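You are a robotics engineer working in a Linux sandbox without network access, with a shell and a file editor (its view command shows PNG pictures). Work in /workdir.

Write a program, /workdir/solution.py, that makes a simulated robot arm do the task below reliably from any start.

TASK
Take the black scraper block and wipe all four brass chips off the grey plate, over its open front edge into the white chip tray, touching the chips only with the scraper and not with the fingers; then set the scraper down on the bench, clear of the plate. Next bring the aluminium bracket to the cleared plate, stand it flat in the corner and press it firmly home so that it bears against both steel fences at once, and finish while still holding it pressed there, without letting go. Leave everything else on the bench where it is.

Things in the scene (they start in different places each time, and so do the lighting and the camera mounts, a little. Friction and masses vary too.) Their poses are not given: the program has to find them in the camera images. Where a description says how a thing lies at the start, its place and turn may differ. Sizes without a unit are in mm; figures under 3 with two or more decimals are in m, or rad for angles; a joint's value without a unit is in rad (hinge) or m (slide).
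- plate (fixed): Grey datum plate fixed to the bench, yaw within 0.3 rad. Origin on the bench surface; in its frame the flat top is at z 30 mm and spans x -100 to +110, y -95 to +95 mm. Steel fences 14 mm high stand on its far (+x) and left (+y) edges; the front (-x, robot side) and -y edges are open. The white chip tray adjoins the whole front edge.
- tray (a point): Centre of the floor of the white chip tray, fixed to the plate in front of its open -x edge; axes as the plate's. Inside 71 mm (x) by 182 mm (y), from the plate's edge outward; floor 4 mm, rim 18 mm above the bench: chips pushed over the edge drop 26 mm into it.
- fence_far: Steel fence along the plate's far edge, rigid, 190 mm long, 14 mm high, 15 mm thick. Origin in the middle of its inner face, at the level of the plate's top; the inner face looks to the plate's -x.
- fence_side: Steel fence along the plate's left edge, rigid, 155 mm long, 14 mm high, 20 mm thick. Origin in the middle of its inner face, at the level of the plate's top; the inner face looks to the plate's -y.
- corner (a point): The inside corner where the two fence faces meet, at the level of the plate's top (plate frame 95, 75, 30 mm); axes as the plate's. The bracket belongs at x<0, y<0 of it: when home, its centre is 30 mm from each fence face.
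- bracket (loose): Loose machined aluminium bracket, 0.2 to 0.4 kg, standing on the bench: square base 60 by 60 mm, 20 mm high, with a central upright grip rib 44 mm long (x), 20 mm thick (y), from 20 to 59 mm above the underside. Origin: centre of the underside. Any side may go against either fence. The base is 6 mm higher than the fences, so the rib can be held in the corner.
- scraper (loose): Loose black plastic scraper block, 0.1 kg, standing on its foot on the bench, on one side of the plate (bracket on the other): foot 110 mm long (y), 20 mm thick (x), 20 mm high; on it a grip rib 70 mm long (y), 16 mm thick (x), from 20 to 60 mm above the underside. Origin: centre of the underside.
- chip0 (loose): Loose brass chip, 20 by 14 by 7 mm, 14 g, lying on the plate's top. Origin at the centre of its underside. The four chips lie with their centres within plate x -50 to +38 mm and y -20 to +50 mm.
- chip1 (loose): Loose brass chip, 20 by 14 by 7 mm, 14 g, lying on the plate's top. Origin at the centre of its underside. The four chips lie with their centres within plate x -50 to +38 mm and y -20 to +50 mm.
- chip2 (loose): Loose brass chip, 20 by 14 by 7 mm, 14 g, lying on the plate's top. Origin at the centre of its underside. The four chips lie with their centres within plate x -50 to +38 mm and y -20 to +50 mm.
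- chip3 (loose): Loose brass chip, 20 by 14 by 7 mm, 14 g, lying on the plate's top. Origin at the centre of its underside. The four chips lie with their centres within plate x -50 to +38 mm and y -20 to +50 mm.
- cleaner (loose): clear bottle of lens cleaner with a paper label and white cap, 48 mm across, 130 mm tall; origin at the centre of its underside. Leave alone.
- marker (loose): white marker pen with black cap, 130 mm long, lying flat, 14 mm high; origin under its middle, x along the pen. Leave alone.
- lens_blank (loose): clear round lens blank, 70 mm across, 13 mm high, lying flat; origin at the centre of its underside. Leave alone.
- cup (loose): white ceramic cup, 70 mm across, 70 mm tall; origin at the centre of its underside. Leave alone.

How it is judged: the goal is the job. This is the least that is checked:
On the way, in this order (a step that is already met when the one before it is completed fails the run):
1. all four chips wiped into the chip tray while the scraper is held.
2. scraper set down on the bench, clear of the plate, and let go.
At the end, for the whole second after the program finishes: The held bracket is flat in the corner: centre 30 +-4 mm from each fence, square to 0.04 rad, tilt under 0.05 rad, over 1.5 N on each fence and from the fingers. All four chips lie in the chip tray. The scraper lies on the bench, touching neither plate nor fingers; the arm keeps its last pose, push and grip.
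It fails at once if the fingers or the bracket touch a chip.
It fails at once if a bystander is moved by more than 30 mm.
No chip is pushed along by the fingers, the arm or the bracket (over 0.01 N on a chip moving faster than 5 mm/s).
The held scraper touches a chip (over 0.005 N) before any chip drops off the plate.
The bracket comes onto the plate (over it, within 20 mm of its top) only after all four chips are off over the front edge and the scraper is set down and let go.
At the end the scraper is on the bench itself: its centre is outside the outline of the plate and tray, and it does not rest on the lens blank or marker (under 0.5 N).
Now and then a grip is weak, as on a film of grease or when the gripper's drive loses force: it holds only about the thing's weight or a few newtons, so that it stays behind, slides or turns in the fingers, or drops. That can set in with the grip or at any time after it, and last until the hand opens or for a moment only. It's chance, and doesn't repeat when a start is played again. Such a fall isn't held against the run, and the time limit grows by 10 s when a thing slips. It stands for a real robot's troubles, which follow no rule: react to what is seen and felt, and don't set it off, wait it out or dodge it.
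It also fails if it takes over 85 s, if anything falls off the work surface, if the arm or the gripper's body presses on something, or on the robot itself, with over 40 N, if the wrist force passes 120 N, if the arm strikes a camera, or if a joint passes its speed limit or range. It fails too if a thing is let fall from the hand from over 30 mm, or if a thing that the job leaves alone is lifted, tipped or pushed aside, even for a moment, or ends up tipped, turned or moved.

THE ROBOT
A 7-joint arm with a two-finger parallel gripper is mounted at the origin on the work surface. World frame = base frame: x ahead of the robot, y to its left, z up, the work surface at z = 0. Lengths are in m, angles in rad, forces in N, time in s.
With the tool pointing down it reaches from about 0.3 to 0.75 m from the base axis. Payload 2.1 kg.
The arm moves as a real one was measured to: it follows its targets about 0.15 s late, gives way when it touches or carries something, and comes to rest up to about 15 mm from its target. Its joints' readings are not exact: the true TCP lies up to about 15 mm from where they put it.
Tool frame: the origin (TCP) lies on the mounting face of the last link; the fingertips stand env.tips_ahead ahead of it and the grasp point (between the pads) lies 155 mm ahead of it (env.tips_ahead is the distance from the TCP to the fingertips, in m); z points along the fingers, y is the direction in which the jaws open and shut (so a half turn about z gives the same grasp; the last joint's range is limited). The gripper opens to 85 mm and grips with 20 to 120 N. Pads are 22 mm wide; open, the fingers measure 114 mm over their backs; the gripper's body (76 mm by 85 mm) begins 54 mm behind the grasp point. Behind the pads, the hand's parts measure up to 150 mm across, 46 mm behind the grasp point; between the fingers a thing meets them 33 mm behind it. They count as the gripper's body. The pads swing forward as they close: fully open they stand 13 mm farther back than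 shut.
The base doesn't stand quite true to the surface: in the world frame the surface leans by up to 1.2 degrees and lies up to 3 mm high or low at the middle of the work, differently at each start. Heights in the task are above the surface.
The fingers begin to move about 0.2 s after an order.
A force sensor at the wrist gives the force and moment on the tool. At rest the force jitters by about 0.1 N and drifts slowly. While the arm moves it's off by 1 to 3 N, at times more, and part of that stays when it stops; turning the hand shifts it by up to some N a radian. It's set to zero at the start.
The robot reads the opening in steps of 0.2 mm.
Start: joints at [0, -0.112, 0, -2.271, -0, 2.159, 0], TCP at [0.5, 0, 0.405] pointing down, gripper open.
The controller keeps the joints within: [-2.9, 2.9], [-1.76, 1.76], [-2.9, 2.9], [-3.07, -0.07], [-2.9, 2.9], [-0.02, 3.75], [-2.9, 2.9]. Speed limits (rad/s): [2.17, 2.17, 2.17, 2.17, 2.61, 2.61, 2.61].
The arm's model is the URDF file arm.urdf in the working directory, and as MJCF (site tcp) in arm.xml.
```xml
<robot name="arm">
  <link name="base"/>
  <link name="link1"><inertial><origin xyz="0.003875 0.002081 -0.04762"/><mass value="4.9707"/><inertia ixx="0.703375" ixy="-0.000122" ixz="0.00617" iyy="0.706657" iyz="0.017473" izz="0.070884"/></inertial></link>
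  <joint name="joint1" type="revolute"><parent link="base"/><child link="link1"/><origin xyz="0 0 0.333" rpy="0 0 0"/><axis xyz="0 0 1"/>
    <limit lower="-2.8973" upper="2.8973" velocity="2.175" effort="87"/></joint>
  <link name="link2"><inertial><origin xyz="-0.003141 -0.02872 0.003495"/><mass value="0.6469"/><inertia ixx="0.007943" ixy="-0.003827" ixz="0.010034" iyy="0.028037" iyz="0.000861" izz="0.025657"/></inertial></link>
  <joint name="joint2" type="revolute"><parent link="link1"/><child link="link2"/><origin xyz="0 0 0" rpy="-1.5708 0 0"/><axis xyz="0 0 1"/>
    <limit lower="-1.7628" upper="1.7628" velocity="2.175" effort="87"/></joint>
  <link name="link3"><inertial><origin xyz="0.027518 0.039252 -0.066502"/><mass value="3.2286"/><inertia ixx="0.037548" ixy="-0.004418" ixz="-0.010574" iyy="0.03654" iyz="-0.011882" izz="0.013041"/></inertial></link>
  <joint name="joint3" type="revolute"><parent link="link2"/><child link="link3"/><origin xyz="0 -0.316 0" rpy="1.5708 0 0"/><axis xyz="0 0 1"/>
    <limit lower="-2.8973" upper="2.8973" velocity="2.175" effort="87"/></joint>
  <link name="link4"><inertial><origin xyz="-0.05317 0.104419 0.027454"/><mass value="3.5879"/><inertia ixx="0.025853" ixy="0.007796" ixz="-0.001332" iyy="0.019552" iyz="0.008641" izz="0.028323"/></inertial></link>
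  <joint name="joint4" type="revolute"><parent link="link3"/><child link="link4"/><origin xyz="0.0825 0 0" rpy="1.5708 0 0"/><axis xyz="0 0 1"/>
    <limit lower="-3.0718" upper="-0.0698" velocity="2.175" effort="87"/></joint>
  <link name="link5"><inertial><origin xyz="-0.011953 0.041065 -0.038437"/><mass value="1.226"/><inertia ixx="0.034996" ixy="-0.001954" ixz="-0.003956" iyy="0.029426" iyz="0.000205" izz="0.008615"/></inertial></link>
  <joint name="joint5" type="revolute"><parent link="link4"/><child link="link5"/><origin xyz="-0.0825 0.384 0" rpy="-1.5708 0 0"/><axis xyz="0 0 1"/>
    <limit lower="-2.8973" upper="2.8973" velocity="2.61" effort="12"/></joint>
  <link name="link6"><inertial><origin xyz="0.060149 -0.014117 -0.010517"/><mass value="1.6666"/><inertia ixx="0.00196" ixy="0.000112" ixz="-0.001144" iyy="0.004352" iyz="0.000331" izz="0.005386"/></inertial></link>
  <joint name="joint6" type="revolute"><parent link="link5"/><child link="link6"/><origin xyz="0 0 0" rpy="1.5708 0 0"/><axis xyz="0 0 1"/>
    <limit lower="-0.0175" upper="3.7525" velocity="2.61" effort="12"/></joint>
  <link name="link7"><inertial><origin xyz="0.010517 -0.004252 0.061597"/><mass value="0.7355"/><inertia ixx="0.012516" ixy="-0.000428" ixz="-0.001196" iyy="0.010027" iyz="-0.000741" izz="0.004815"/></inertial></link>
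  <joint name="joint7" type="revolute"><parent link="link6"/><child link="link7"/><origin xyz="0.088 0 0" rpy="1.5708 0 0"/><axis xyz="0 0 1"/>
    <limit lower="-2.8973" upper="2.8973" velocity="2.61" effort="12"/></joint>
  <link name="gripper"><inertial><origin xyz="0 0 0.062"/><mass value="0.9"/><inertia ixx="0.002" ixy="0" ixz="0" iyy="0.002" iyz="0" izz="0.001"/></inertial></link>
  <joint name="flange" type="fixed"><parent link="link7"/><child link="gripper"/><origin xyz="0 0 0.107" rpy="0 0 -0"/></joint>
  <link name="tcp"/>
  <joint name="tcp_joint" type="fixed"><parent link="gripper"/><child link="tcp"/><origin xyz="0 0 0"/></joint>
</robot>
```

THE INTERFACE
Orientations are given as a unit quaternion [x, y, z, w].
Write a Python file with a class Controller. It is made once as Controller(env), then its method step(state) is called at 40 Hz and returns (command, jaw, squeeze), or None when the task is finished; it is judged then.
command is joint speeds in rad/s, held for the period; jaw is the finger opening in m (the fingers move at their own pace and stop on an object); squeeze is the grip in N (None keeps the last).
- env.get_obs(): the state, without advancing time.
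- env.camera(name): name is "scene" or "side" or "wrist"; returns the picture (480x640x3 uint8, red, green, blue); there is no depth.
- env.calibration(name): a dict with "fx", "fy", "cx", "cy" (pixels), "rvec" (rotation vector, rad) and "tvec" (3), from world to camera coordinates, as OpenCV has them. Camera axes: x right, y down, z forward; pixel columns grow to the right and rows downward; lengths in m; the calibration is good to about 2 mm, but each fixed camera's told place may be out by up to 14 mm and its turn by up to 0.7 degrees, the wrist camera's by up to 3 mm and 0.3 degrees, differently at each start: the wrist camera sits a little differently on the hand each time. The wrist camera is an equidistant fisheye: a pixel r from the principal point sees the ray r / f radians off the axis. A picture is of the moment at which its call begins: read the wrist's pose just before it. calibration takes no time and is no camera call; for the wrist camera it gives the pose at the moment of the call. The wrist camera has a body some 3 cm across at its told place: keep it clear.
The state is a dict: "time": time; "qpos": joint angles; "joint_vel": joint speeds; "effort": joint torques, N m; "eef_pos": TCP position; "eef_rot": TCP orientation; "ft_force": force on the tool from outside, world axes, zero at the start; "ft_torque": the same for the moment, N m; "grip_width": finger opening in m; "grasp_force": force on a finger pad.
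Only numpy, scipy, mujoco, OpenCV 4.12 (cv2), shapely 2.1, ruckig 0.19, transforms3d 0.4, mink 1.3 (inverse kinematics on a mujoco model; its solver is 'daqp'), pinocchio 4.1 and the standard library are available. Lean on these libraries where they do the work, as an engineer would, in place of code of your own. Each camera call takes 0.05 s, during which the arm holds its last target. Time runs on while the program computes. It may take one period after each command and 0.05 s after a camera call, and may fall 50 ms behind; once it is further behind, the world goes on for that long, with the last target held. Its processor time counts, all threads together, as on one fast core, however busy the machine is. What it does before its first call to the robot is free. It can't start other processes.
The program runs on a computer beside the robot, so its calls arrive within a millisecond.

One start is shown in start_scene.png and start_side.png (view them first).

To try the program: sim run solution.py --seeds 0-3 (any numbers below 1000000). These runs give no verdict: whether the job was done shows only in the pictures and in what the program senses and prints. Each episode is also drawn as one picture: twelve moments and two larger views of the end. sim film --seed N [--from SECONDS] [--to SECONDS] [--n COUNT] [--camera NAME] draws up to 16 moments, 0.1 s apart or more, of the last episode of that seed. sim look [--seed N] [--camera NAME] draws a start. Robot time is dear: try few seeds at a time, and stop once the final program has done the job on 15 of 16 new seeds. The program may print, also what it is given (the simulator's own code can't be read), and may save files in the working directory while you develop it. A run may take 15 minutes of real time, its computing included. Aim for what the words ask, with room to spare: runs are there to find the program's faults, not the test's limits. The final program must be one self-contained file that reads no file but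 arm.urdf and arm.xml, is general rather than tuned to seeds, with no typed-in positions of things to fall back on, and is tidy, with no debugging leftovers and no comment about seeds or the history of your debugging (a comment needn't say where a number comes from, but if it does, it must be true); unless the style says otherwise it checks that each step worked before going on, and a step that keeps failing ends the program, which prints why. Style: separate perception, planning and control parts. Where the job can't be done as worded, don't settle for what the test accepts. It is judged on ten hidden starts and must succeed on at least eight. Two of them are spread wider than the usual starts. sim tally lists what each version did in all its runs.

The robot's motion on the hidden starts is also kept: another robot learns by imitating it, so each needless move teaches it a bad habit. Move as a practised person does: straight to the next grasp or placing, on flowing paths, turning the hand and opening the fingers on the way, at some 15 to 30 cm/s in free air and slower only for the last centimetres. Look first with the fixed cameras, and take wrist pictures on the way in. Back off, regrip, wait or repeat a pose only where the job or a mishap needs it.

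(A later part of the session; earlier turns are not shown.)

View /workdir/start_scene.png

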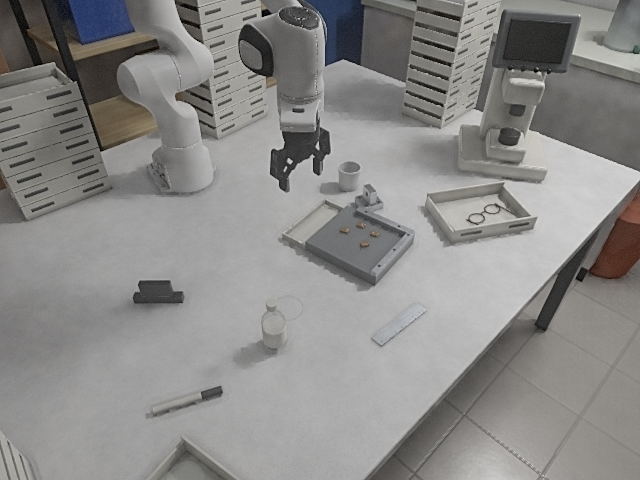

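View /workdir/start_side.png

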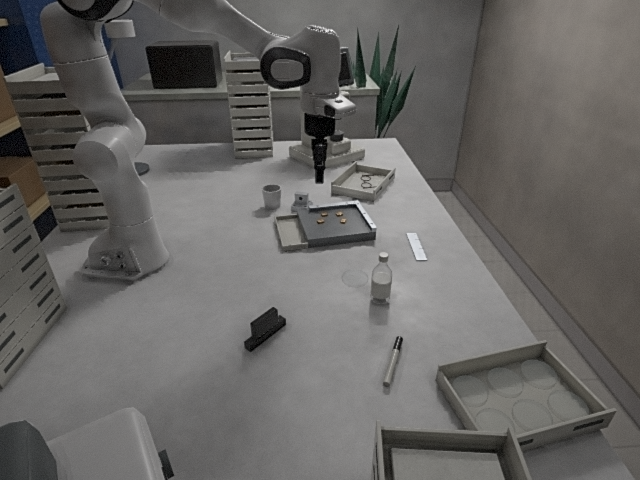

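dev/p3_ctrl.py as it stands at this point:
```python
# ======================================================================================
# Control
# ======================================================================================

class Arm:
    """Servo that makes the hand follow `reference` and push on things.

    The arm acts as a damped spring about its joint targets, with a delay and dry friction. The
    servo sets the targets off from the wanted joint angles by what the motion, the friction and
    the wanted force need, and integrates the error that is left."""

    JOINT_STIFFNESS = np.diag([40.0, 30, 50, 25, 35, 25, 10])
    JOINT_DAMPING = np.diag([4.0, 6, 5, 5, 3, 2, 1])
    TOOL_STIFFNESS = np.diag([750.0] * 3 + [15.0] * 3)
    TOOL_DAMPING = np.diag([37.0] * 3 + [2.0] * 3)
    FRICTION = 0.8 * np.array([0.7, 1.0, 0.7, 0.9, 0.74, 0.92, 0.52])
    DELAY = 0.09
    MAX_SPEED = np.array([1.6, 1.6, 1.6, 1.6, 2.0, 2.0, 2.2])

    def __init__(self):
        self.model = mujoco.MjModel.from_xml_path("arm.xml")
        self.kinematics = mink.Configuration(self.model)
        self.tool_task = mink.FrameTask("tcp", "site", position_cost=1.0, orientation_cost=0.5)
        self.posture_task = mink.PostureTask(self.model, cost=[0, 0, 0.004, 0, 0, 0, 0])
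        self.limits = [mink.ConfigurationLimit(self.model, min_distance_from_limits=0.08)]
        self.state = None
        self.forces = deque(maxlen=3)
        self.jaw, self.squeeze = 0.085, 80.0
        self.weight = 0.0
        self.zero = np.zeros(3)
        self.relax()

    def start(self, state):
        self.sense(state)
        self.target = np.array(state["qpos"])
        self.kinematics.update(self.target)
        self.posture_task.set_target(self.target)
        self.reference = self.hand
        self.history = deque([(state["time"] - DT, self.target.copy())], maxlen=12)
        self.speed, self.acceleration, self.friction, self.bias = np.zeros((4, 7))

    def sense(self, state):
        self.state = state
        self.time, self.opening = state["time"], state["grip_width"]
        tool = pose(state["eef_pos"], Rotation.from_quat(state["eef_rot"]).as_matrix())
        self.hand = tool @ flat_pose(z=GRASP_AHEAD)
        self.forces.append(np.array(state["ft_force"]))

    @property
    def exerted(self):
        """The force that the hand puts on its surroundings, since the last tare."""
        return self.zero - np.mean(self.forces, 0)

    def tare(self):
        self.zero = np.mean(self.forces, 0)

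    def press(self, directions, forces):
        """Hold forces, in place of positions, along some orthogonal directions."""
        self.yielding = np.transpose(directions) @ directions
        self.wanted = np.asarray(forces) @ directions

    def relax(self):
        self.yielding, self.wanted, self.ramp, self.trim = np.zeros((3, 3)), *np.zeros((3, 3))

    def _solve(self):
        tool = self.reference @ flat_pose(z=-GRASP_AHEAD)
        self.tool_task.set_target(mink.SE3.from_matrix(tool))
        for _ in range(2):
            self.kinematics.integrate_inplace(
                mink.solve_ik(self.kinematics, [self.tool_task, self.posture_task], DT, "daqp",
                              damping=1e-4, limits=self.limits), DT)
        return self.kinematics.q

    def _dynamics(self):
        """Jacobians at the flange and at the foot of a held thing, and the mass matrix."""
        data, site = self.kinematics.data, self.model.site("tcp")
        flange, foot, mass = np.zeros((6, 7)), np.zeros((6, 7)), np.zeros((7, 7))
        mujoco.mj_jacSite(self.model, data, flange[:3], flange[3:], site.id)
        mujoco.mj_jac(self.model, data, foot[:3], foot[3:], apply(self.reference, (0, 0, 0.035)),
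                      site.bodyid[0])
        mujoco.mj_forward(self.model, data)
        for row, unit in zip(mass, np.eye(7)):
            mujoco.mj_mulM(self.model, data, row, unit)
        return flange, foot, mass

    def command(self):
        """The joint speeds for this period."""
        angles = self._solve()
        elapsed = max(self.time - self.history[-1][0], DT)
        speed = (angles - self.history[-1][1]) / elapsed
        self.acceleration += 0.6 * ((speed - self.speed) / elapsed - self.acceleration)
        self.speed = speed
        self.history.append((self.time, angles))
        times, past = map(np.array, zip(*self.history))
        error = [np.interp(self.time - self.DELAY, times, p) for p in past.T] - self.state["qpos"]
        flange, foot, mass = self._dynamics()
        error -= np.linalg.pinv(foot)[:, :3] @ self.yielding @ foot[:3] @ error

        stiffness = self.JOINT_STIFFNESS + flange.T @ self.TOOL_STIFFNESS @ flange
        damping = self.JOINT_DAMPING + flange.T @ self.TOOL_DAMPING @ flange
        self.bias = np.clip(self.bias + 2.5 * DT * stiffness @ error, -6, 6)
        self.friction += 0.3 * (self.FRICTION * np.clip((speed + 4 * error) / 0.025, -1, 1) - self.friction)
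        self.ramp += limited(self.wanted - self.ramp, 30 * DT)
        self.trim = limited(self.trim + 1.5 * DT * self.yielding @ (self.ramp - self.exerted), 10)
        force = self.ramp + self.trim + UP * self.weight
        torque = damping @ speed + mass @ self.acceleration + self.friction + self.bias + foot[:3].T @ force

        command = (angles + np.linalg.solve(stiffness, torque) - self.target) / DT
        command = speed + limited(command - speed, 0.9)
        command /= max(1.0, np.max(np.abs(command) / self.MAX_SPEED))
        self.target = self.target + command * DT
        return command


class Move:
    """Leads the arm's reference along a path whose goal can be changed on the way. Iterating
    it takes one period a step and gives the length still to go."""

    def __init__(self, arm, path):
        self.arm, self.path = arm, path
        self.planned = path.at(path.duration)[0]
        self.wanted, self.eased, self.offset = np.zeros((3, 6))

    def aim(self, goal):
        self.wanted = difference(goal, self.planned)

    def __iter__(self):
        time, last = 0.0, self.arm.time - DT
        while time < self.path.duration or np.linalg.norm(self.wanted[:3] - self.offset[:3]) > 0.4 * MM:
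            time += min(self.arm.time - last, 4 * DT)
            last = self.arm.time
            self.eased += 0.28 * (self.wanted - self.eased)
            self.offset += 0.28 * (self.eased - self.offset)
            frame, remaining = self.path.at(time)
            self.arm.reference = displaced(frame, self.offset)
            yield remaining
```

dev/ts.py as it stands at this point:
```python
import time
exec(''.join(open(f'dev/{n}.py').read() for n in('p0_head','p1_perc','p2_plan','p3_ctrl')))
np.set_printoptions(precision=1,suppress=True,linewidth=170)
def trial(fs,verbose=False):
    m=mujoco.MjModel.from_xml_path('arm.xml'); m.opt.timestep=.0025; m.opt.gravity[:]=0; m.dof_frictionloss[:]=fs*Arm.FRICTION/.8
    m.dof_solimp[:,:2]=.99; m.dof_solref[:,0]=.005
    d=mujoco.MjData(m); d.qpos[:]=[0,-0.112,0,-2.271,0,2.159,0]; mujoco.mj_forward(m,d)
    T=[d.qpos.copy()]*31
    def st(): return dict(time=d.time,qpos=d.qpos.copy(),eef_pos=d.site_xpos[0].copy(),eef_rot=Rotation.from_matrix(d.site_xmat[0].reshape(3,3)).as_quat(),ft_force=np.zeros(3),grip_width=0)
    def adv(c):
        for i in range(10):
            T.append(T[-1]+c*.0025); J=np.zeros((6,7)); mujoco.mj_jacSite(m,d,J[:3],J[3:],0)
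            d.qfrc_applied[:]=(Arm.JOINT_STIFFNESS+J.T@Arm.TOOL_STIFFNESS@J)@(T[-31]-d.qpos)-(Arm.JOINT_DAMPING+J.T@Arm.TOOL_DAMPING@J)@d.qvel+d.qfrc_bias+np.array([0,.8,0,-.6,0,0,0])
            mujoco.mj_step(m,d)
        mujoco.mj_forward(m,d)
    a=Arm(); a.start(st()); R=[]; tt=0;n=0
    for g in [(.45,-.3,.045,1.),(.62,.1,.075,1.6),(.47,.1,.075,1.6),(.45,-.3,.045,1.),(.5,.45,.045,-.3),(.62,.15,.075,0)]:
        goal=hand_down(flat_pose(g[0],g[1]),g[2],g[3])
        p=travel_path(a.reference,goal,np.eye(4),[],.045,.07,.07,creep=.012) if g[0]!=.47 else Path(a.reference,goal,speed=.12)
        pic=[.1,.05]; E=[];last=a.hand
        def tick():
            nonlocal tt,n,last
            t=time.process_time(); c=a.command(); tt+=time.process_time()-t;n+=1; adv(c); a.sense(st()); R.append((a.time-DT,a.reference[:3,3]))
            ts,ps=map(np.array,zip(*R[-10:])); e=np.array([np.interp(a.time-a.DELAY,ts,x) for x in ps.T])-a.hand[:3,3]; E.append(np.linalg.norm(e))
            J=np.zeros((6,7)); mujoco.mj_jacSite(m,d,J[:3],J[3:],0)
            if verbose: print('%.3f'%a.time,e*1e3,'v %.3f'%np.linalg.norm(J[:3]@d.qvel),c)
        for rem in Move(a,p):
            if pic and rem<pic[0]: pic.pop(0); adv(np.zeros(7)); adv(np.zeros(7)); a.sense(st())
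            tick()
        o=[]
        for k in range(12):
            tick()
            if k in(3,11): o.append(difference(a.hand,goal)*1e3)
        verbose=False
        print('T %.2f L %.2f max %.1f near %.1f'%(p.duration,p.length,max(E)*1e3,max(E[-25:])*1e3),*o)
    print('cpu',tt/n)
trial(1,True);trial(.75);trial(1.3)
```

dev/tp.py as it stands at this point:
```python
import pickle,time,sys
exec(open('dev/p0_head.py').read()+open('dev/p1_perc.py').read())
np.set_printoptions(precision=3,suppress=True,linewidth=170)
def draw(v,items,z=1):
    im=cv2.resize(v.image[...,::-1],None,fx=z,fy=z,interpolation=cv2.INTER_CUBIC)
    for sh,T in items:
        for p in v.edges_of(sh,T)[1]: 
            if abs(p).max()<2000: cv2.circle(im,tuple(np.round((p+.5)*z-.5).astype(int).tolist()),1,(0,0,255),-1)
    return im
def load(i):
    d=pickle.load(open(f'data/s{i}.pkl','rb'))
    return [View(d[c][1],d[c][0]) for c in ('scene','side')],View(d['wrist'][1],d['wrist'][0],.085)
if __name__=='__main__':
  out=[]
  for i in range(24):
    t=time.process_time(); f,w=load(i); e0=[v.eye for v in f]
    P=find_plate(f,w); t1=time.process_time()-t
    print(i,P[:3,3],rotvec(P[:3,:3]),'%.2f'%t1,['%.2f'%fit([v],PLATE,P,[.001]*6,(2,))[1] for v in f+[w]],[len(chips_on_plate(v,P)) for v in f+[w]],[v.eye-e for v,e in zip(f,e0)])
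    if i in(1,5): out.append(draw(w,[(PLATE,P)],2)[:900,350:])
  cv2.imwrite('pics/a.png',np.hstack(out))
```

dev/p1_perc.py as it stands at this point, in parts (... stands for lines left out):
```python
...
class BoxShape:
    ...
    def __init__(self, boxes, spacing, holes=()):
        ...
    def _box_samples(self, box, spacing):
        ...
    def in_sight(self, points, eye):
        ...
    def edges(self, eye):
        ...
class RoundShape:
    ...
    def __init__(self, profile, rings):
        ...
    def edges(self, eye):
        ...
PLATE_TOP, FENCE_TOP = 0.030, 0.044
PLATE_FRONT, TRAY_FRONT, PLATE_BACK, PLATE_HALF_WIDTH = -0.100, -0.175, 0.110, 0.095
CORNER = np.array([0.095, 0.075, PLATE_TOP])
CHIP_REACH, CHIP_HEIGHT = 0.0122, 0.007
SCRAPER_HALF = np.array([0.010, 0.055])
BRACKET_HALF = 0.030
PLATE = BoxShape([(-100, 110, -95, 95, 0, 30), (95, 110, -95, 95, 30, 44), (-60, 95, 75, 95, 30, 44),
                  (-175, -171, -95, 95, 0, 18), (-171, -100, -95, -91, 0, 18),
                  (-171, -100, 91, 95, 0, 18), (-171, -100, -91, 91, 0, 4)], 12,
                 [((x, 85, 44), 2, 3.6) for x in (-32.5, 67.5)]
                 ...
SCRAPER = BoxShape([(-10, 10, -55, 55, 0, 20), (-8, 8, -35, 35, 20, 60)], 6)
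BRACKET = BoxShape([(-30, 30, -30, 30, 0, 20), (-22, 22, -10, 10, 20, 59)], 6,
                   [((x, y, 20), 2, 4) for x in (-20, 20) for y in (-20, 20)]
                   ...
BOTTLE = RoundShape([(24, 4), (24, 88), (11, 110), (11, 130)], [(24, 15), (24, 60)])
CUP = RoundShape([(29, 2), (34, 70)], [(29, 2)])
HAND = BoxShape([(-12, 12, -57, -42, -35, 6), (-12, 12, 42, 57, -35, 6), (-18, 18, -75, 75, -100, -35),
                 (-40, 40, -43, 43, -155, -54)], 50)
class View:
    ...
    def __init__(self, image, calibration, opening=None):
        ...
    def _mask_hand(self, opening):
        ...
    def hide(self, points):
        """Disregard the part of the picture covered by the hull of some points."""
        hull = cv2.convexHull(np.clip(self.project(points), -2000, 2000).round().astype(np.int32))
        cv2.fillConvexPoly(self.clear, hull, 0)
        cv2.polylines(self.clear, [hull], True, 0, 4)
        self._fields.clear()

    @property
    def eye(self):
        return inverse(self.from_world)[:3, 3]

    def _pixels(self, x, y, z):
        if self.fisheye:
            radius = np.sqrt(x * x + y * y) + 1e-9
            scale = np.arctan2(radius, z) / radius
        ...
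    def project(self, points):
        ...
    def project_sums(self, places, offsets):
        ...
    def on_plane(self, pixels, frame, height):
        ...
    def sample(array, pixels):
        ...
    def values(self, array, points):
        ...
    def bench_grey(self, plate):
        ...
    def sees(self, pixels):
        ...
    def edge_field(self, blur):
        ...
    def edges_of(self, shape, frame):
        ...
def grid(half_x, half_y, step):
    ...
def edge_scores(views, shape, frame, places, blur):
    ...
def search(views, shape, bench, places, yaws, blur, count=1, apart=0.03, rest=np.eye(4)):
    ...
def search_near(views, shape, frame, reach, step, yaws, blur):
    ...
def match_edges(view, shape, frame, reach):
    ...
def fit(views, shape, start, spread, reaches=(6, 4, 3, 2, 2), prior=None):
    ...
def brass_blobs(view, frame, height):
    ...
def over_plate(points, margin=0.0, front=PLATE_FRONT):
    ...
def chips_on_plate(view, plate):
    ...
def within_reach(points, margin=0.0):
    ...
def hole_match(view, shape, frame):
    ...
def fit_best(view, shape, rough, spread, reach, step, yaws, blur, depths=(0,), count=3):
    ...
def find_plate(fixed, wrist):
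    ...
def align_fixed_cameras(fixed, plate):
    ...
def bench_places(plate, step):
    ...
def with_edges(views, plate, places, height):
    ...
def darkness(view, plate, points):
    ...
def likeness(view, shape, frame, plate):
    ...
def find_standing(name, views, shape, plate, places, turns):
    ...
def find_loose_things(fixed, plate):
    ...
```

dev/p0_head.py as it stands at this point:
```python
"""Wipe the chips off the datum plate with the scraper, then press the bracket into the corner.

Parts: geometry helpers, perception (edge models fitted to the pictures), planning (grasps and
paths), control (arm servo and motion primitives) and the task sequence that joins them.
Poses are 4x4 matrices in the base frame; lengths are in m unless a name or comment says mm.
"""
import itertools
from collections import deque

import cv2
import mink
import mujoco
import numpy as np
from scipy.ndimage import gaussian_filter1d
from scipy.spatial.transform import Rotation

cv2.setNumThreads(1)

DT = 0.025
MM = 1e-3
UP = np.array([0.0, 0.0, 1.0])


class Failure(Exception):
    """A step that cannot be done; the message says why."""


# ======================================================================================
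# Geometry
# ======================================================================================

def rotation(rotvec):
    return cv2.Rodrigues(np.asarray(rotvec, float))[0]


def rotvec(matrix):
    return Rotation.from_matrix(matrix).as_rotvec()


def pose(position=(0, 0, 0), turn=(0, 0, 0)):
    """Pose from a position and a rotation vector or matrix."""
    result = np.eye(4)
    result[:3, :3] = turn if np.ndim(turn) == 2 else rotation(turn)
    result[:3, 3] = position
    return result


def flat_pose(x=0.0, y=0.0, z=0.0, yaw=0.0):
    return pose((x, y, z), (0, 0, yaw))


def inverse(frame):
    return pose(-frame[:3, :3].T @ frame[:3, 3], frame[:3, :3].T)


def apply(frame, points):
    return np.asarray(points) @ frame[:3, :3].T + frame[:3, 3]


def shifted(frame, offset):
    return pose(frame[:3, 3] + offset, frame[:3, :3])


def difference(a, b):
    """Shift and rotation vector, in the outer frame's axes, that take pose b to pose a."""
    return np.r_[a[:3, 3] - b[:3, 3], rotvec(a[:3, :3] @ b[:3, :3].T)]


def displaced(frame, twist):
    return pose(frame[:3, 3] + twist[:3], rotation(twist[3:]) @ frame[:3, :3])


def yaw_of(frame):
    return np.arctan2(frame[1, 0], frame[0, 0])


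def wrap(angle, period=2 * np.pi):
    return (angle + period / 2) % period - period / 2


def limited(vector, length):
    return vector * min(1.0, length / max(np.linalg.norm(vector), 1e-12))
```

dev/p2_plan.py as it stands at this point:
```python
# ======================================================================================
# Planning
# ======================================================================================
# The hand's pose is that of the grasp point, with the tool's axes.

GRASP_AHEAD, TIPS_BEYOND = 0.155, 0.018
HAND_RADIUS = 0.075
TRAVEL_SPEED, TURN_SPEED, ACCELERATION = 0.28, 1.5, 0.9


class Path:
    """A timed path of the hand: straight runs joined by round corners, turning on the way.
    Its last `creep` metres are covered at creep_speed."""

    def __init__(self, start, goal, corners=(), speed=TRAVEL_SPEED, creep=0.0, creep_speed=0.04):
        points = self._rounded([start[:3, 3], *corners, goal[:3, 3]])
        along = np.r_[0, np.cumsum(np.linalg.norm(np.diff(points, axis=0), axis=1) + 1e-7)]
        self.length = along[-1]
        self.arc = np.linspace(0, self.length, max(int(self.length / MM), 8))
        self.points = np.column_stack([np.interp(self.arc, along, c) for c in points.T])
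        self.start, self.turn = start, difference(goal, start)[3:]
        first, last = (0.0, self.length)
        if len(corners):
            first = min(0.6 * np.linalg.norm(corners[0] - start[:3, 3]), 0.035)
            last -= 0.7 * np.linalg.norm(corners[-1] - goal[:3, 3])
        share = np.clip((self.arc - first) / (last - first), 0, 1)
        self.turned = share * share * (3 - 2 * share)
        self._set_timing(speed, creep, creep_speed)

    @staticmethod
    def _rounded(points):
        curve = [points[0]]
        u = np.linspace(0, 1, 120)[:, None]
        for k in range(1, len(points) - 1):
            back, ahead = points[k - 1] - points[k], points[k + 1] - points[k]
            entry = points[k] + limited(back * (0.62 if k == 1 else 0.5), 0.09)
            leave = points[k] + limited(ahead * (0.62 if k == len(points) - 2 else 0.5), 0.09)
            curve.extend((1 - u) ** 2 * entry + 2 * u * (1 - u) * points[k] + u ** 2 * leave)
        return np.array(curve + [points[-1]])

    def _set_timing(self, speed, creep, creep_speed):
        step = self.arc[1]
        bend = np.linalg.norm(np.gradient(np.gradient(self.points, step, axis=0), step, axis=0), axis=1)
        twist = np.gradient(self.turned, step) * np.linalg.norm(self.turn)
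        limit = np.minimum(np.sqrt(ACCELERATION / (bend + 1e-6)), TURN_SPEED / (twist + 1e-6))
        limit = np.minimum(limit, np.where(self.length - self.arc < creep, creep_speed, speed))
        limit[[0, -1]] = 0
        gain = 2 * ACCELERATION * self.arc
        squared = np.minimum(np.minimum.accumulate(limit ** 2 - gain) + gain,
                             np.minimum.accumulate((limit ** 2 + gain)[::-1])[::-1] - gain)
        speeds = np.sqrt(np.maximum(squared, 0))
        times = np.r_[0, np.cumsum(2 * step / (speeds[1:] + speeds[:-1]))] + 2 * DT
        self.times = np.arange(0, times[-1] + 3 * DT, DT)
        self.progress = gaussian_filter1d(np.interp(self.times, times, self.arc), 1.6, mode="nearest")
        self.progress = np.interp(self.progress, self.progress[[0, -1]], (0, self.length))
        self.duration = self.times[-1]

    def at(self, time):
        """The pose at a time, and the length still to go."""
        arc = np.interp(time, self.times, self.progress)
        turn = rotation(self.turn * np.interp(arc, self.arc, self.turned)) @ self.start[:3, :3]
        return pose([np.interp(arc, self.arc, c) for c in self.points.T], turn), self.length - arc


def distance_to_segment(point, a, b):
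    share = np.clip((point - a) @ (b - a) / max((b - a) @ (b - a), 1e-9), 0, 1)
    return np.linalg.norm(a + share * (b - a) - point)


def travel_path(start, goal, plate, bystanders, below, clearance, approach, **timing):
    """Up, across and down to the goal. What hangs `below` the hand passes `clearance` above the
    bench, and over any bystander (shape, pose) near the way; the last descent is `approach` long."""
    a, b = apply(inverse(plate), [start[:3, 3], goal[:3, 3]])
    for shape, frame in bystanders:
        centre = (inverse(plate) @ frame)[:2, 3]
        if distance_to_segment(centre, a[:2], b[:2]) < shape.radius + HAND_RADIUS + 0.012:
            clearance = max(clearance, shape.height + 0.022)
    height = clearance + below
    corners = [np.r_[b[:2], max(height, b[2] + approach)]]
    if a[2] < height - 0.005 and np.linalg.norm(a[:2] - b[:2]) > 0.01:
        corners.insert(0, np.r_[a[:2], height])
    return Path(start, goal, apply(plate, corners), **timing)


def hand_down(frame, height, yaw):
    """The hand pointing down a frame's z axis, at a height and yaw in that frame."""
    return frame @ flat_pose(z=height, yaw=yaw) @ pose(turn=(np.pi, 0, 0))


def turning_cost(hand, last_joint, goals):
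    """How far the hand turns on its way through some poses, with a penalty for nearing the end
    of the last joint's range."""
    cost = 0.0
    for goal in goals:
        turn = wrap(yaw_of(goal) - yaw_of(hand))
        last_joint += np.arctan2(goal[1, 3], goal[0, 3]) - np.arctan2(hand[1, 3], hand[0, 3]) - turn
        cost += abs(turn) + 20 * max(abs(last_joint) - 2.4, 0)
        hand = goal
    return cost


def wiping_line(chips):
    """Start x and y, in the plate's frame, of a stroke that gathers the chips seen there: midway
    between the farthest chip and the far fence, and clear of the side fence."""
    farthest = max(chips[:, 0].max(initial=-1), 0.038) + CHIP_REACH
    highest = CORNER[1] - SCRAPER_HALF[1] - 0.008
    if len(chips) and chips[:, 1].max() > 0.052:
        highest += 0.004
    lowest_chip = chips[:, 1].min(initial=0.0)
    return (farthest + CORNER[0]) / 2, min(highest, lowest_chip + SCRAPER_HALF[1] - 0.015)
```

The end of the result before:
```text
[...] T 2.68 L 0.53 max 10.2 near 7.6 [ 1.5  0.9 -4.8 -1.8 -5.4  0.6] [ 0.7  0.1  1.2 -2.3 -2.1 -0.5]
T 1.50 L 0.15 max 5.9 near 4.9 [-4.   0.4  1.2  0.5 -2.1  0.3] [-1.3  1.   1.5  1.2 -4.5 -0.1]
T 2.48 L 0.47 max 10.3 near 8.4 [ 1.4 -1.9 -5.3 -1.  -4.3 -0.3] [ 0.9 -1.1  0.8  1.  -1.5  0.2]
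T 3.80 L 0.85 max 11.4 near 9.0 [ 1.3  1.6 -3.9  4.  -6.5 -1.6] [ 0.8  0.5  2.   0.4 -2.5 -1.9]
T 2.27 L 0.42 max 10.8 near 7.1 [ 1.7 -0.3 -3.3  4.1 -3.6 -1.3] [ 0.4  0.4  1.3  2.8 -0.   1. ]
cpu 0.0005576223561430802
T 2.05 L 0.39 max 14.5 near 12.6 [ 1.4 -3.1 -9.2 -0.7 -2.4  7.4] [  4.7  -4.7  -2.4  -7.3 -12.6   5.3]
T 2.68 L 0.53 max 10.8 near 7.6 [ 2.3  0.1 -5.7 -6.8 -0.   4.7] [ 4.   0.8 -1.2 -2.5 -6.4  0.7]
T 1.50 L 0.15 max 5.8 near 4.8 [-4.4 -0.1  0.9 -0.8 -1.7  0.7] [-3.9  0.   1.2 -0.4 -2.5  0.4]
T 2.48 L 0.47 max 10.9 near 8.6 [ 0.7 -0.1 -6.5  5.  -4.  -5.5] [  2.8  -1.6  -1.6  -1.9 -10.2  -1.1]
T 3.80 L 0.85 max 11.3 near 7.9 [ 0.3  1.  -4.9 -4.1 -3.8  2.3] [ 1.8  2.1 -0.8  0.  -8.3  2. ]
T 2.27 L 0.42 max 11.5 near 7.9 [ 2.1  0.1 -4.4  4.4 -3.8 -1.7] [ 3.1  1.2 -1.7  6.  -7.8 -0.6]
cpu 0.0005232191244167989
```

```bash
cd /workdir; python - <<'E'
s=open('dev/p3_ctrl.py').read()
a=s.index('        angles = self._solve()'); b=s.index('        times, past =')
s=s[:a]+'''        angles, speed, acceleration = self._motion()
'''+s[b:]
s=s.replace('''    def _dynamics(self):''','''    def _motion(self):
        """The reference's joint angles, speeds and accelerations as of one period ago."""
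        angles = self._solve()
        elapsed = max(self.time - self.history[-1][0], DT)
        speed = (angles - self.history[-1][1]) / elapsed
        acceleration = (speed - self.speed) * 2 / (elapsed + self.elapsed)
        self.speed, self.elapsed = speed, elapsed
        self.history.append((self.time, angles))
        return (angles - DT * (speed + acceleration * (elapsed - DT) / 2),
                speed + acceleration * (elapsed / 2 - DT), np.clip(acceleration, -6, 6))

    def _dynamics(self):''')
s=s.replace("mass @ self.acceleration","mass @ acceleration").replace("self.speed, self.acceleration, self.friction, self.bias = np.zeros((4, 7))","self.speed, self.friction, self.bias = np.zeros((3, 7))\n        self.elapsed = DT").replace("DELAY = 0.09","DELAY = 0.125")
a=s.index('class Move')
s=s[:a]+'''class Move:
    """Leads the arm's reference along a path whose goal can be changed on the way."""

    def __init__(self, arm, path):
        self.arm, self.path = arm, path
        self.goal = self.planned = path.at(path.duration)[0]
        self.wanted, self.eased, self.offset = np.zeros((3, 6))
        self.time, self.clock, self.remaining = 0.0, None, path.length

    @property
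    def done(self):
        return self.time >= self.path.duration and np.linalg.norm((self.wanted - self.offset)[:3]) < 0.4 * MM

    def aim(self, goal):
        self.goal, self.wanted = goal, difference(goal, self.planned)

    def advance(self):
        periods = 1 if self.clock is None else min(round((self.arm.time - self.clock) / DT), 6)
        self.clock = self.arm.time
        for _ in range(periods):
            self.time += DT
            self.eased += 0.25 * (self.wanted - self.eased)
            self.offset += 0.25 * (self.eased - self.offset)
        frame, self.remaining = self.path.at(self.time)
        self.arm.reference = displaced(frame, self.offset)


'''
open('dev/p3_ctrl.py','w').write(s)
s=open('dev/ts.py').read()
s=s.replace('''        for rem in Move(a,p):
            if pic and rem<pic[0]: pic.pop(0); adv(np.zeros(7)); adv(np.zeros(7)); a.sense(st())
''','''        mv=Move(a,p)
        while not mv.done:
            if PICS and pic and mv.remaining<pic[0]: pic.pop(0); adv(np.zeros(7)); adv(np.zeros(7)); a.sense(st())
            mv.advance()
''').replace("trial(1,True);trial(.75);trial(1.3)","PICS=0;trial(1);PICS=1;trial(1);trial(.75);trial(1.3)").replace("if k in(3,11)","if k in(4,11)")
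open('dev/ts.py','w').write(s)
E
python dev/ts.py
```

```text
T 2.05 L 0.39 max 1.7 near 0.9 [-0.6  0.4  0.4 -0.2  0.3 -2. ] [-0.5  0.4  0.5 -0.3  0.1 -1.9]
T 2.68 L 0.53 max 3.1 near 1.2 [ 0.5 -0.2 -0.2 -1.6  0.7  0.8] [ 0.5 -0.1 -0.2 -0.9  0.8 -0.1]
T 1.50 L 0.15 max 0.7 near 0.4 [ 0.2 -0.2 -0.1 -0.3  0.6  0.1] [ 0.2 -0.2 -0.1 -0.3  0.6  0.1]
T 2.48 L 0.47 max 2.3 near 1.2 [ 0.1  0.6  0.   2.3 -1.2 -1.1] [-0.   0.4  0.   1.  -0.3  1.4]
T 3.80 L 0.85 max 2.9 near 2.0 [-0.1 -0.7 -0.1 -2.  -0.8  1.7] [-0.1 -0.7 -0.1 -1.9 -0.8  1.7]
T 2.27 L 0.42 max 3.0 near 1.0 [-0.1  0.4  0.1  3.  -0.  -2.3] [-0.1  0.2  0.2  2.  -0.3 -1.2]
cpu 0.0005771312242152485
T 2.05 L 0.39 max 4.2 near 3.0 [ 0.3 -0.1 -0.7 -0.2 -1.4 -1.2] [ 0.4 -0.1 -0.7 -0.2 -1.4 -1.2]
T 2.68 L 0.53 max 3.7 near 2.9 [ 1.1 -0.4 -1.3 -2.5 -0.5  1. ] [ 1.4 -0.1 -0.5 -0.6 -1.5 -1. ]
T 1.50 L 0.15 max 1.5 near 0.9 [-0.4 -0.1 -0.1 -0.4  0.4  0.3] [-0.4 -0.1 -0.1 -0.4  0.4  0.3]
T 2.48 L 0.47 max 4.7 near 2.8 [ 0.4  0.6 -1.6  2.9 -1.8 -1.1] [ 0.4  0.1 -1.2  1.  -1.4  1.6]
T 3.80 L 0.85 max 3.9 near 2.5 [-0.   0.  -1.2 -1.5 -1.6  1.7] [ 0.1 -0.  -1.2 -1.5 -1.7  1.5]
T 2.27 L 0.42 max 5.5 near 3.0 [ 0.2  0.6 -1.   3.2 -1.  -0.8] [ 0.2  0.3 -1.   1.6 -1.3  1. ]
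cpu 0.0005369639069767409
T 2.05 L 0.39 max 4.4 near 2.8 [ 0.2 -0.1 -0.7 -0.6 -1.9 -0.4] [ 0.4 -0.1 -0.6 -0.7 -2.1 -0.4]
T 2.68 L 0.53 max 4.1 near 2.9 [ 1.2 -0.2 -0.8 -0.6 -3.1  0.3] [ 1.4 -0.1 -0.2 -0.4 -3.7  0.3]
T 1.50 L 0.15 max 2.4 near 0.9 [-0.4 -0.2 -0.1 -0.2  0.4 -0. ] [-0.4 -0.5 -0.1 -0.3  0.4 -0.6]
T 2.48 L 0.47 max 5.0 near 2.8 [ 0.7 -0.1 -0.9 -1.7 -3.2  0. ] [ 0.2  0.2 -0.6 -0.  -0.7 -0.1]
T 3.80 L 0.85 max 4.1 near 2.9 [ 0.4  0.8 -0.9  2.5 -3.6 -0.6] [-0.1  0.2 -0.5  0.5 -1.5 -0.6]
T 2.27 L 0.42 max 4.4 near 3.0 [ 0.9  0.7 -0.5  2.4 -1.2 -0.7] [ 1.   0.5 -0.3  1.4 -1.6  0.4]
cpu 0.0005401192496123919
T 2.05 L 0.39 max 4.4 near 3.2 [-0.  -0.2 -1.1 -1.1 -0.   0.3] [-0.  -0.2 -1.  -1.1 -0.   0.4]
T 2.68 L 0.53 max 5.1 near 2.8 [ 2.1 -0.8 -1.3 -5.5  1.3  5.3] [ 2.  -0.4 -1.3 -2.9  1.4  2.4]
T 1.50 L 0.15 max 2.4 near 0.8 [-0.4 -0.2 -0.1 -1.   0.2  0.4] [-0.4 -0.2 -0.1 -0.8  0.3 -0.2]
T 2.48 L 0.47 max 4.5 near 2.7 [ 1.   0.4 -1.7  5.5 -1.1 -1.5] [ 1.   0.4 -1.7  5.3 -1.  -1. ]
T 3.80 L 0.85 max 5.6 near 4.0 [ 0.  -0.2 -0.9 -3.8 -0.5  2.1] [ 0.1 -0.2 -0.9 -3.8 -0.6  2. ]
T 2.27 L 0.42 max 8.1 near 4.3 [ 0.   0.4 -1.5  2.1  1.1 -1. ] [ 0.   0.4 -1.4  3.4  1.3 -1.6]
cpu 0.0005676154589147294
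```

```bash
cd /workdir; cat > dev/p1b_eyes.py <<'E'
class Eyes:
    """Takes the pictures and keeps the fixed cameras' corrections."""

    def __init__(self, env, arm):
        self.env, self.arm = env, arm
        self.shifts = {"scene": np.zeros(3), "side": np.zeros(3)}

    def picture(self, name):
        """A view, with the hand's pose at that moment as its `hand`."""
        before = self.env.get_obs()
        calibration = self.env.calibration(name)
        view = View(self.env.camera(name), calibration, before["grip_width"] if name == "wrist" else None)
        view.hand = hand_pose(before)
        view.from_world = view.from_world @ pose(self.shifts.get(name, (0, 0, 0)))
        self.arm.sense(self.env.get_obs())
        return view

    def survey(self):
        """Poses of the plate, the scraper, the bracket, the bottle and the cup."""
        fixed = [self.picture(name) for name in self.shifts]
        plate = find_plate(fixed, self.picture("wrist"))
        bench, shifts = align_fixed_cameras(fixed, plate)
        for name, view, shift in zip(self.shifts, fixed, shifts):
            self.shifts[name] = shift
            view.from_world = view.from_world @ pose(shift)
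            view.hide_hand()
        things = find_loose_things(fixed, bench)
        self.arm.sense(self.env.get_obs())
        return plate, *things


def locate(view, shape, expected, reach):
    """The pose of a standing thing within reach of where it is expected in a wrist view, or None."""
    turn = 0.03 if shape is PLATE else 0.07
    depths = (-0.008, 0, 0.008) if reach > 0.015 else (0,)
    frame, support = fit_best(view, shape, expected, (0.01, 0.01, 0.008, 0.008, 0.008, 0.06), reach,
                              max(reach / 10, 0.0015), (-turn, 0, turn), 2.5, depths, 2)
    trace("locate", len(shape.low), support, difference(frame, expected), view, shape, frame)
    return frame if support > 0.45 else None


def held_pose(view, shape, grip):
    """A held thing's pose in the hand's frame, or None if it is nowhere near the given one."""
    sideways = np.abs(grip[1, :3]) > 0.7
    spread = np.r_[np.where(sideways, 0.003, 0.005), np.where(sideways, 0.03, 0.005)]
    frame, support = fit([view], shape, view.hand @ grip, spread, (14, 10, 7, 5, 3, 2))
    trace("held", len(shape.low), support, difference(inverse(view.hand) @ frame, grip), view, shape, frame)
    view.hide(apply(frame, shape.corners))
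    return inverse(view.hand) @ frame if support > 0.35 else None


E
python - <<'E'
s=open('dev/p1_perc.py').read()
s=s.replace('''    @property
    def eye(self):''','''    def hide_hand(self):
        for low, high in zip(HAND.low, HAND.high):
            self.hide(apply(self.hand, list(itertools.product(*zip(low, high)))))

    @property
    def eye(self):''')
open('dev/p1_perc.py','w').write(s)
s=open('dev/p0_head.py').read()
s=s.replace("def yaw_of(","def hand_pose(state):\n    \"\"\"The pose of the grasp point between the pads, with the tool's axes.\"\"\"\n    tool = pose(state[\"eef_pos\"], Rotation.from_quat(state[\"eef_rot\"]).as_matrix())\n    return tool @ flat_pose(z=GRASP_AHEAD)\n\n\ndef yaw_of(").replace("UP = np","GRASP_AHEAD, TIPS_BEYOND = 0.155, 0.018\nUP = np")
open('dev/p0_head.py','w').write(s)
s=open('dev/p2_plan.py').read()
s=s.replace("# The hand's pose is that of the grasp point, with the tool's axes.\n\nGRASP_AHEAD, TIPS_BEYOND = 0.155, 0.018\n","\n").replace("1.6, mode","2.0, mode").replace("+ 2 * DT\n","+ 3 * DT\n").replace("times[-1] + 3 * DT","times[-1] + 4 * DT")
open('dev/p2_plan.py','w').write(s)
s=open('dev/p3_ctrl.py').read()
s=s.replace('''        tool = pose(state["eef_pos"], Rotation.from_quat(state["eef_rot"]).as_matrix())
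        self.hand = tool @ flat_pose(z=GRASP_AHEAD)
''','''        self.hand = hand_pose(state)
''')
open('dev/p3_ctrl.py','w').write(s)
E
cat > dev/p4_task.py <<'E'
# ======================================================================================
# Task
# ======================================================================================

class Mishap(Exception):
    """A step went wrong in a way that another try may mend."""


class Thing:
    """A thing to be handled by its rib. `grip` is its pose in the hand's frame while it is held."""

    def __init__(self, name, shape, frame, rib, jaw_yaw, grasp_height, weight):
        self.name, self.shape, self.frame = name, shape, frame
        self.rib, self.jaw_yaw, self.grasp_height, self.weight = rib, jaw_yaw, grasp_height, weight
        self.grip = None

    def grasp(self, flip):
        return hand_down(self.frame, self.grasp_height, self.jaw_yaw + flip)


class Job:
    """The task as a generator that yields once per control period."""

    def __init__(self, eyes, arm):
        self.eyes, self.arm = eyes, arm

    def run(self):
        self.plate, scraper, bracket, bottle, cup = self.eyes.survey()
        self.bystanders = [(BOTTLE, bottle), (CUP, cup)]
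        scraper = Thing("scraper", SCRAPER, scraper, 0.016, np.pi / 2, 0.045, 1.0)
        bracket = Thing("bracket", BRACKET, bracket, 0.020, 0.0, 0.043, 3.0)
        yield from self.pick(scraper, [self.plate @ flat_pose(yaw=y) for y in (0, np.pi)])
        home = scraper.frame
        yield from self.wipe(scraper)
        yield from self.set_down(scraper, home)
        yield from self.pick(bracket, [self.plate @ flat_pose(yaw=k * np.pi / 2) for k in range(4)])
        yield from self.seat(bracket)

    def hold(self, seconds):
        for _ in range(round(seconds / DT)):
            yield

    def follow(self, move, looks=(), look=None, until=None, held=None):
        """Run a move. look() is called as the length to go falls below each of `looks`; the move
        ends early when until() is true."""
        looks = list(looks)
        while not move.done:
            if looks and move.remaining < looks[0]:
                looks.pop(0)
                look()
            if held:
                self.check_grip(held)
            if until and until():
                return
            move.advance()
            yield

    def check_grip(self, thing):
        if self.arm.opening < thing.rib - 0.005:
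            raise Failure(f"the {thing.name} slipped out of the fingers")

    def travel(self, goal, held=None, **timing):
        if held:
            path = travel_path(self.arm.reference, goal, self.plate, self.bystanders, held.grip[2, 3],
                               0.075, 0.045, **timing)
        else:
            path = travel_path(self.arm.reference, goal, self.plate, self.bystanders, TIPS_BEYOND,
                               0.10, 0.09, **timing)
        return Move(self.arm, path)

    def cheapest(self, routes):
        return min(routes, key=lambda goals: turning_cost(self.arm.hand, self.arm.state["qpos"][6], goals))

    def pick(self, thing, destinations):
        arm = self.arm
        note("pick")
        routes = {flip: [[thing.grasp(flip), d @ inverse(thing.frame) @ thing.grasp(flip)] for d in destinations]
                  for flip in (0, np.pi)}
        flip = min(routes, key=lambda f: min(turning_cost(arm.hand, arm.state["qpos"][6], r) for r in routes[f]))
        arm.jaw = thing.rib + 0.028
        move = self.travel(thing.grasp(flip), creep=0.01, creep_speed=0.07)
        sightings = []

        def look():
            frame = locate(self.eyes.picture("wrist"), thing.shape, thing.frame, 0.008 if sightings else 0.028)
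            if frame is not None:
                sightings.append(frame)
                thing.frame = frame
                move.aim(thing.grasp(flip))

        yield from self.follow(move, (0.15, 0.085), look)
        if not sightings:
            raise Failure("not seen")
        note("close")
        arm.jaw, arm.squeeze = 0.0, 80.0
        for _ in range(60):
            yield
            if arm.state["grasp_force"] > 30:
                break
        thing.grip = inverse(arm.hand) @ thing.frame
        arm.weight = thing.weight

    def carry(self, thing, place, looks, **timing):
        """Bring the held thing down to a place given in the plate's frame."""
        move = self.travel(self.plate @ place @ inverse(thing.grip), thing, **timing)
        sightings = []

        def look():
            view = self.eyes.picture("wrist")
            grip = held_pose(view, thing.shape, thing.grip)
            plate = locate(view, PLATE, self.plate, 0.006 if sightings else 0.018)
            if grip is not None:
                thing.grip = grip
            if plate is not None:
                self.plate = plate
                sightings.append(plate)
            move.aim(self.plate @ place @ inverse(thing.grip))

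        yield from self.follow(move, looks, look, held=thing)

    def wipe(self, scraper):
        arm = self.arm
        note("carry")
        x, y = wiping_line(np.zeros((0, 3)))
        yaw = min((0, np.pi), key=lambda a: turning_cost(
            arm.hand, arm.state["qpos"][6], [self.plate @ flat_pose(x, y, yaw=a) @ inverse(scraper.grip)]))
        yield from self.carry(scraper, flat_pose(x, y, PLATE_TOP, yaw), (0.13, 0.06), creep=0.01)
        note("touch")
        arm.tare()
        arm.press([-self.plate[:3, 2]], [4.0])
        yield from self.hold(0.3)
        note("stroke")
        end = self.plate @ flat_pose(PLATE_FRONT + 0.005, y, PLATE_TOP, yaw) @ inverse(scraper.grip)
        yield from self.follow(Move(arm, Path(arm.reference, end, speed=0.12, creep=0.03, creep_speed=0.08)), held=scraper)
        arm.relax()

    def set_down(self, thing, place):
        arm = self.arm
        note("back")
        move = self.travel(place @ inverse(thing.grip), thing, creep=0.01)

        def look():
            view = self.eyes.picture("wrist")
            held_pose(view, thing.shape, thing.grip)
            note("chips", chips_on_plate(view, self.plate), brass_blobs(view, self.plate, 0.008),
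                 chips_on_plate(self.eyes.picture("scene"), self.plate))

        yield from self.follow(move, (move.remaining - 0.03,), look, held=thing)
        note("touch")
        arm.tare()
        arm.press([-self.plate[:3, 2]], [4.0])
        yield from self.hold(0.3)
        note("open")
        arm.jaw, arm.weight = thing.rib + 0.028, 0.0
        arm.relax()
        while arm.opening < thing.rib + 0.012:
            yield
        thing.grip = None

    def seat(self, bracket):
        arm = self.arm
        note("carry")
        x, y = CORNER[:2] - BRACKET_HALF
        yaw = min(np.arange(4) * np.pi / 2, key=lambda a: turning_cost(
            arm.hand, arm.state["qpos"][6], [self.plate @ flat_pose(x, y, yaw=a) @ inverse(bracket.grip)]))
        yield from self.carry(bracket, flat_pose(x - 0.008, y - 0.008, PLATE_TOP, yaw), (0.13, 0.06), creep=0.01)
        note("touch")
        arm.tare()
        axes = self.plate[:3, :3].T * [[1], [1], [-1]]
        arm.press(axes[2:], [4.0])
        yield from self.hold(0.2)
        note("slide")
        home = self.plate @ flat_pose(x, y, PLATE_TOP, yaw) @ inverse(bracket.grip)
        yield from self.follow(Move(arm, Path(arm.reference, home, speed=0.04)), held=bracket)
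        note("press")
        arm.press(axes, [12.0, 12.0, 5.0])
        yield from self.hold(1.5)
        view = self.eyes.picture("wrist")
        grip = held_pose(view, BRACKET, bracket.grip)
        plate = locate(view, PLATE, self.plate, 0.004)
        note("end", difference(inverse(plate) @ view.hand @ grip, flat_pose(x, y, PLATE_TOP, yaw)) * 1e3, difference(arm.hand, home) * 1e3, axes @ arm.exerted)


class Controller:
    def __init__(self, env):
        self.arm = Arm()
        self.steps = Job(Eyes(env, self.arm), self.arm).run()

    def step(self, state):
        if self.arm.state is None:
            self.arm.start(state)
        self.arm.sense(state)
        try:
            next(self.steps)
        except StopIteration:
            return None
        except Failure as failure:
            print(f"Stopped: {failure}.")
            return None
        return self.arm.command(), self.arm.jaw, self.arm.squeeze
E
cat > dev/rec.py <<'E'


import pickle, time as _t
np.set_printoptions(precision=1, suppress=True, linewidth=200)
REC = dict(log=[], pics=[], notes=[], fits=[])
def note(*a):
    REC['notes'].append((CTL.arm.time, a[0])); print('%.2f' % CTL.arm.time, *[[y * 1e3 for y in x] if isinstance(x, tuple) else x for x in a])
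def trace(k, n, s, d, view, shape, frame):
    print('   %.2f %s %s sup %.2f' % (CTL.arm.time, k, 'plate' if shape is PLATE else '', s), d * 1e3)
    REC['fits'].append((len(REC['pics']) - 1, k, 'PLATE' if shape is PLATE else 'SCRAPER' if shape is SCRAPER else 'BRACKET', frame, s))
class _Env:
    def __init__(s, e): s.e = e; s.get_obs = e.get_obs; s.calibration = e.calibration
    def camera(s, n):
        o, c = s.e.get_obs(), s.e.calibration(n); im = s.e.camera(n); REC['pics'].append((n, o, c, im)); return im
_C = Controller
class Controller(_C):
    def __init__(s, env):
        global CTL
        CTL = s; super().__init__(_Env(env))
    def step(s, st):
        t = _t.process_time(); r = None
        try: r = super().step(st)
        finally:
            a = s.arm
            REC['log'].append(dict(st=st, t=a.time, ref=a.reference, hand=a.hand, cmd=None if r is None else r[0], jaw=a.jaw, ex=a.exerted, cpu=_t.process_time() - t, bias=a.bias, trim=a.trim))
            if r is None:
                n = 'data/r%d.pkl' % (_t.time_ns() % 10**9); pickle.dump(REC, open(n, 'wb')); print('saved', n)
        return r
E
cat > dev/go.sh <<'E'
cd /workdir
cat dev/p0_head.py dev/p1_perc.py dev/p1b_eyes.py dev/p2_plan.py dev/p3_ctrl.py dev/p4_task.py > dev/full.py
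cat dev/full.py dev/rec.py > dev/run.py
[ -n "$1" ] && sim run dev/run.py --seeds $1 | python -c "
import sys,re,os
for l in sys.stdin:
    m=re.match(r'seed (\d+):',l)
    if m: s=m[1]
    m=re.search(r'saved (\S+)',l)
    if m: os.rename(m[1],f'data/run{s}.pkl')
    else: print(l,end='')
"
E
bash dev/go.sh 0-1
```

```text
seed 0: ran (20.55 s, 1.12 s of it while the program computed)
  peaks (forces smoothed over 0.04 s; joint_speed as a share of its limit): {'wrist_N': 18.71, 'joint_speed': 0.6}
  printed:
    1.21 pick
       2.13 locate  sup 0.81 [ 3.8 -1.1 -0.9 -0.5 -1.2 60.3]
       2.51 locate  sup 0.78 [-2.6 -1.1 -4.5 -0.5  1.6 -8.7]
    3.08 close
    3.51 carry
       4.78 held  sup 0.73 [ -1.2  -2.4   0.   -0.2 -12.3   0. ]
       4.78 locate plate sup 0.88 [-3.  -3.6 -0.8  0.4  0.2  3.3]
       5.03 held  sup 0.73 [-0.1 -0.   1.  -0.6 -6.3 -0.3]
       5.03 locate plate sup 0.81 [ 2.  -0.6  0.9  2.1  0.1 -0.1]
    5.68 touch
    5.98 stroke
    7.81 back
       8.23 held  sup 0.73 [ -0.8  -0.1  -1.6  -0.5 -20.8  -0.2]
    8.28 chips [] [array([[-133.1,   59.7,    8. ],
           [-131.1,   32.9,    8. ],
           [-140.7,    1.1,    8. ]]), array([0.3, 0.3, 0.3])] []
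    10.03 touch
    10.33 open
    10.63 pick
       13.16 locate  sup 0.80 [   1.7   -2.9    5.4    0.     0.3 -103.7]
       13.41 locate  sup 0.75 [ 2.2  0.7 -0.3 -0.2  0.3 -1.1]
    14.03 close
    14.46 carry
       16.03 held  sup 0.64 [ 1.1 -2.9 -1.3 -0.  -6.   0.5]
       16.03 locate plate sup 0.71 [9.  6.8 2.2 1.1 0.5 1.1]
       16.28 held  sup 0.62 [-0.3 -0.1 -0.1  0.3 -6.   0.3]
       16.28 locate plate sup 0.95 [-1.9 -2.5 -0.4  0.3 -2.8 -2.5]
    16.93 touch
    17.13 slide
    17.63 press
       19.18 held  sup 0.69 [-0.2  0.3  1.  -0.1 -3.3 -0.2]
       19.18 locate plate sup 0.71 [-2.4 -0.5 -0.8 -0.5  0.  -4.7]
    19.18 end [ 0.8 -0.  -1.   2.7  2.6  4.4] [-1.3 -0.9 -0.8  1.9 -1.3 -0.5] [12.8 13.2  5.4]
seed 1: ran (21.82 s, 1.25 s of it while the program computed)
  peaks (forces smoothed over 0.04 s; joint_speed as a share of its limit): {'wrist_N': 19.95, 'joint_speed': 0.73}
  printed:
    1.34 pick
       2.62 locate  sup 0.92 [ 5.1  2.1 -6.3 -0.8 -5.8 36.5]
       2.87 locate  sup 0.91 [-3.3  1.  -0.8  0.5  1.1 -0.8]
    3.47 close
    3.87 carry
       5.59 held  sup 0.70 [ 1.   3.4 -1.9 -0.5 -9.9 -0.5]
       5.59 locate plate sup 0.80 [-0.9  2.4 -1.  -0.6  0.8  5.4]
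       5.87 held  sup 0.67 [ 1.9  0.1  0.6 -0.8 22.1 -0.1]
       5.87 locate plate sup 0.71 [ 3.2  1.4  0.3 -0.4  0.  -3.8]
    6.49 touch
    6.79 stroke
    8.62 back
       9.04 held  sup 0.67 [ 0.4  0.  -0.1 -0.9 14.4 -0.3]
    9.09 chips [] [array([[-135.7,   -8.2,    8. ],
           [-108.5,   -7.1,    8. ],
           [-115.7,   23.7,    8. ]]), array([0.3, 0.2, 0.3])] []
    11.19 touch
    11.49 open
    11.79 pick
       14.77 locate  sup 0.77 [  4.8   4.8  -1.9   0.1   0.4 -11.5]
       14.99 locate  sup 0.74 [  1.4  -3.    5.9  -0.7   0.9 -24.1]
    15.62 close
    16.04 carry
       17.32 held  sup 0.77 [ 0.5  1.3 -1.3 -0.   9.3  0.4]
       17.32 locate plate sup 0.78 [ 9.2  0.1  3.8 -1.2 -1.5 -1.1]
       17.57 held  sup 0.70 [ 0.1 -0.1  0.5  0.1 -6.9  0.5]
       17.57 locate plate sup 0.87 [-2.4 -1.3 -0.7 -0.2 -0.6  0.6]
    18.22 touch
    18.42 slide
    18.92 press
       20.47 held  sup 0.76 [-0.1  0.3  1.1 -0.2 -2.6 -0.3]
       20.47 locate plate sup 0.73 [-2.9  0.1 -1.6 -0.  -0.1 -1.4]
    20.47 end [ 0.5 -0.2 -0.7  1.2  4.8  5.2] [-2.3  0.3 -1.3  0.7  2.5  3.4] [14.5 12.8  6.4]
seed 0 drawn, picture: /workdir/pics/film_29_0.png
seed 1 drawn, picture: /workdir/pics/film_29_1.png
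2 run
```

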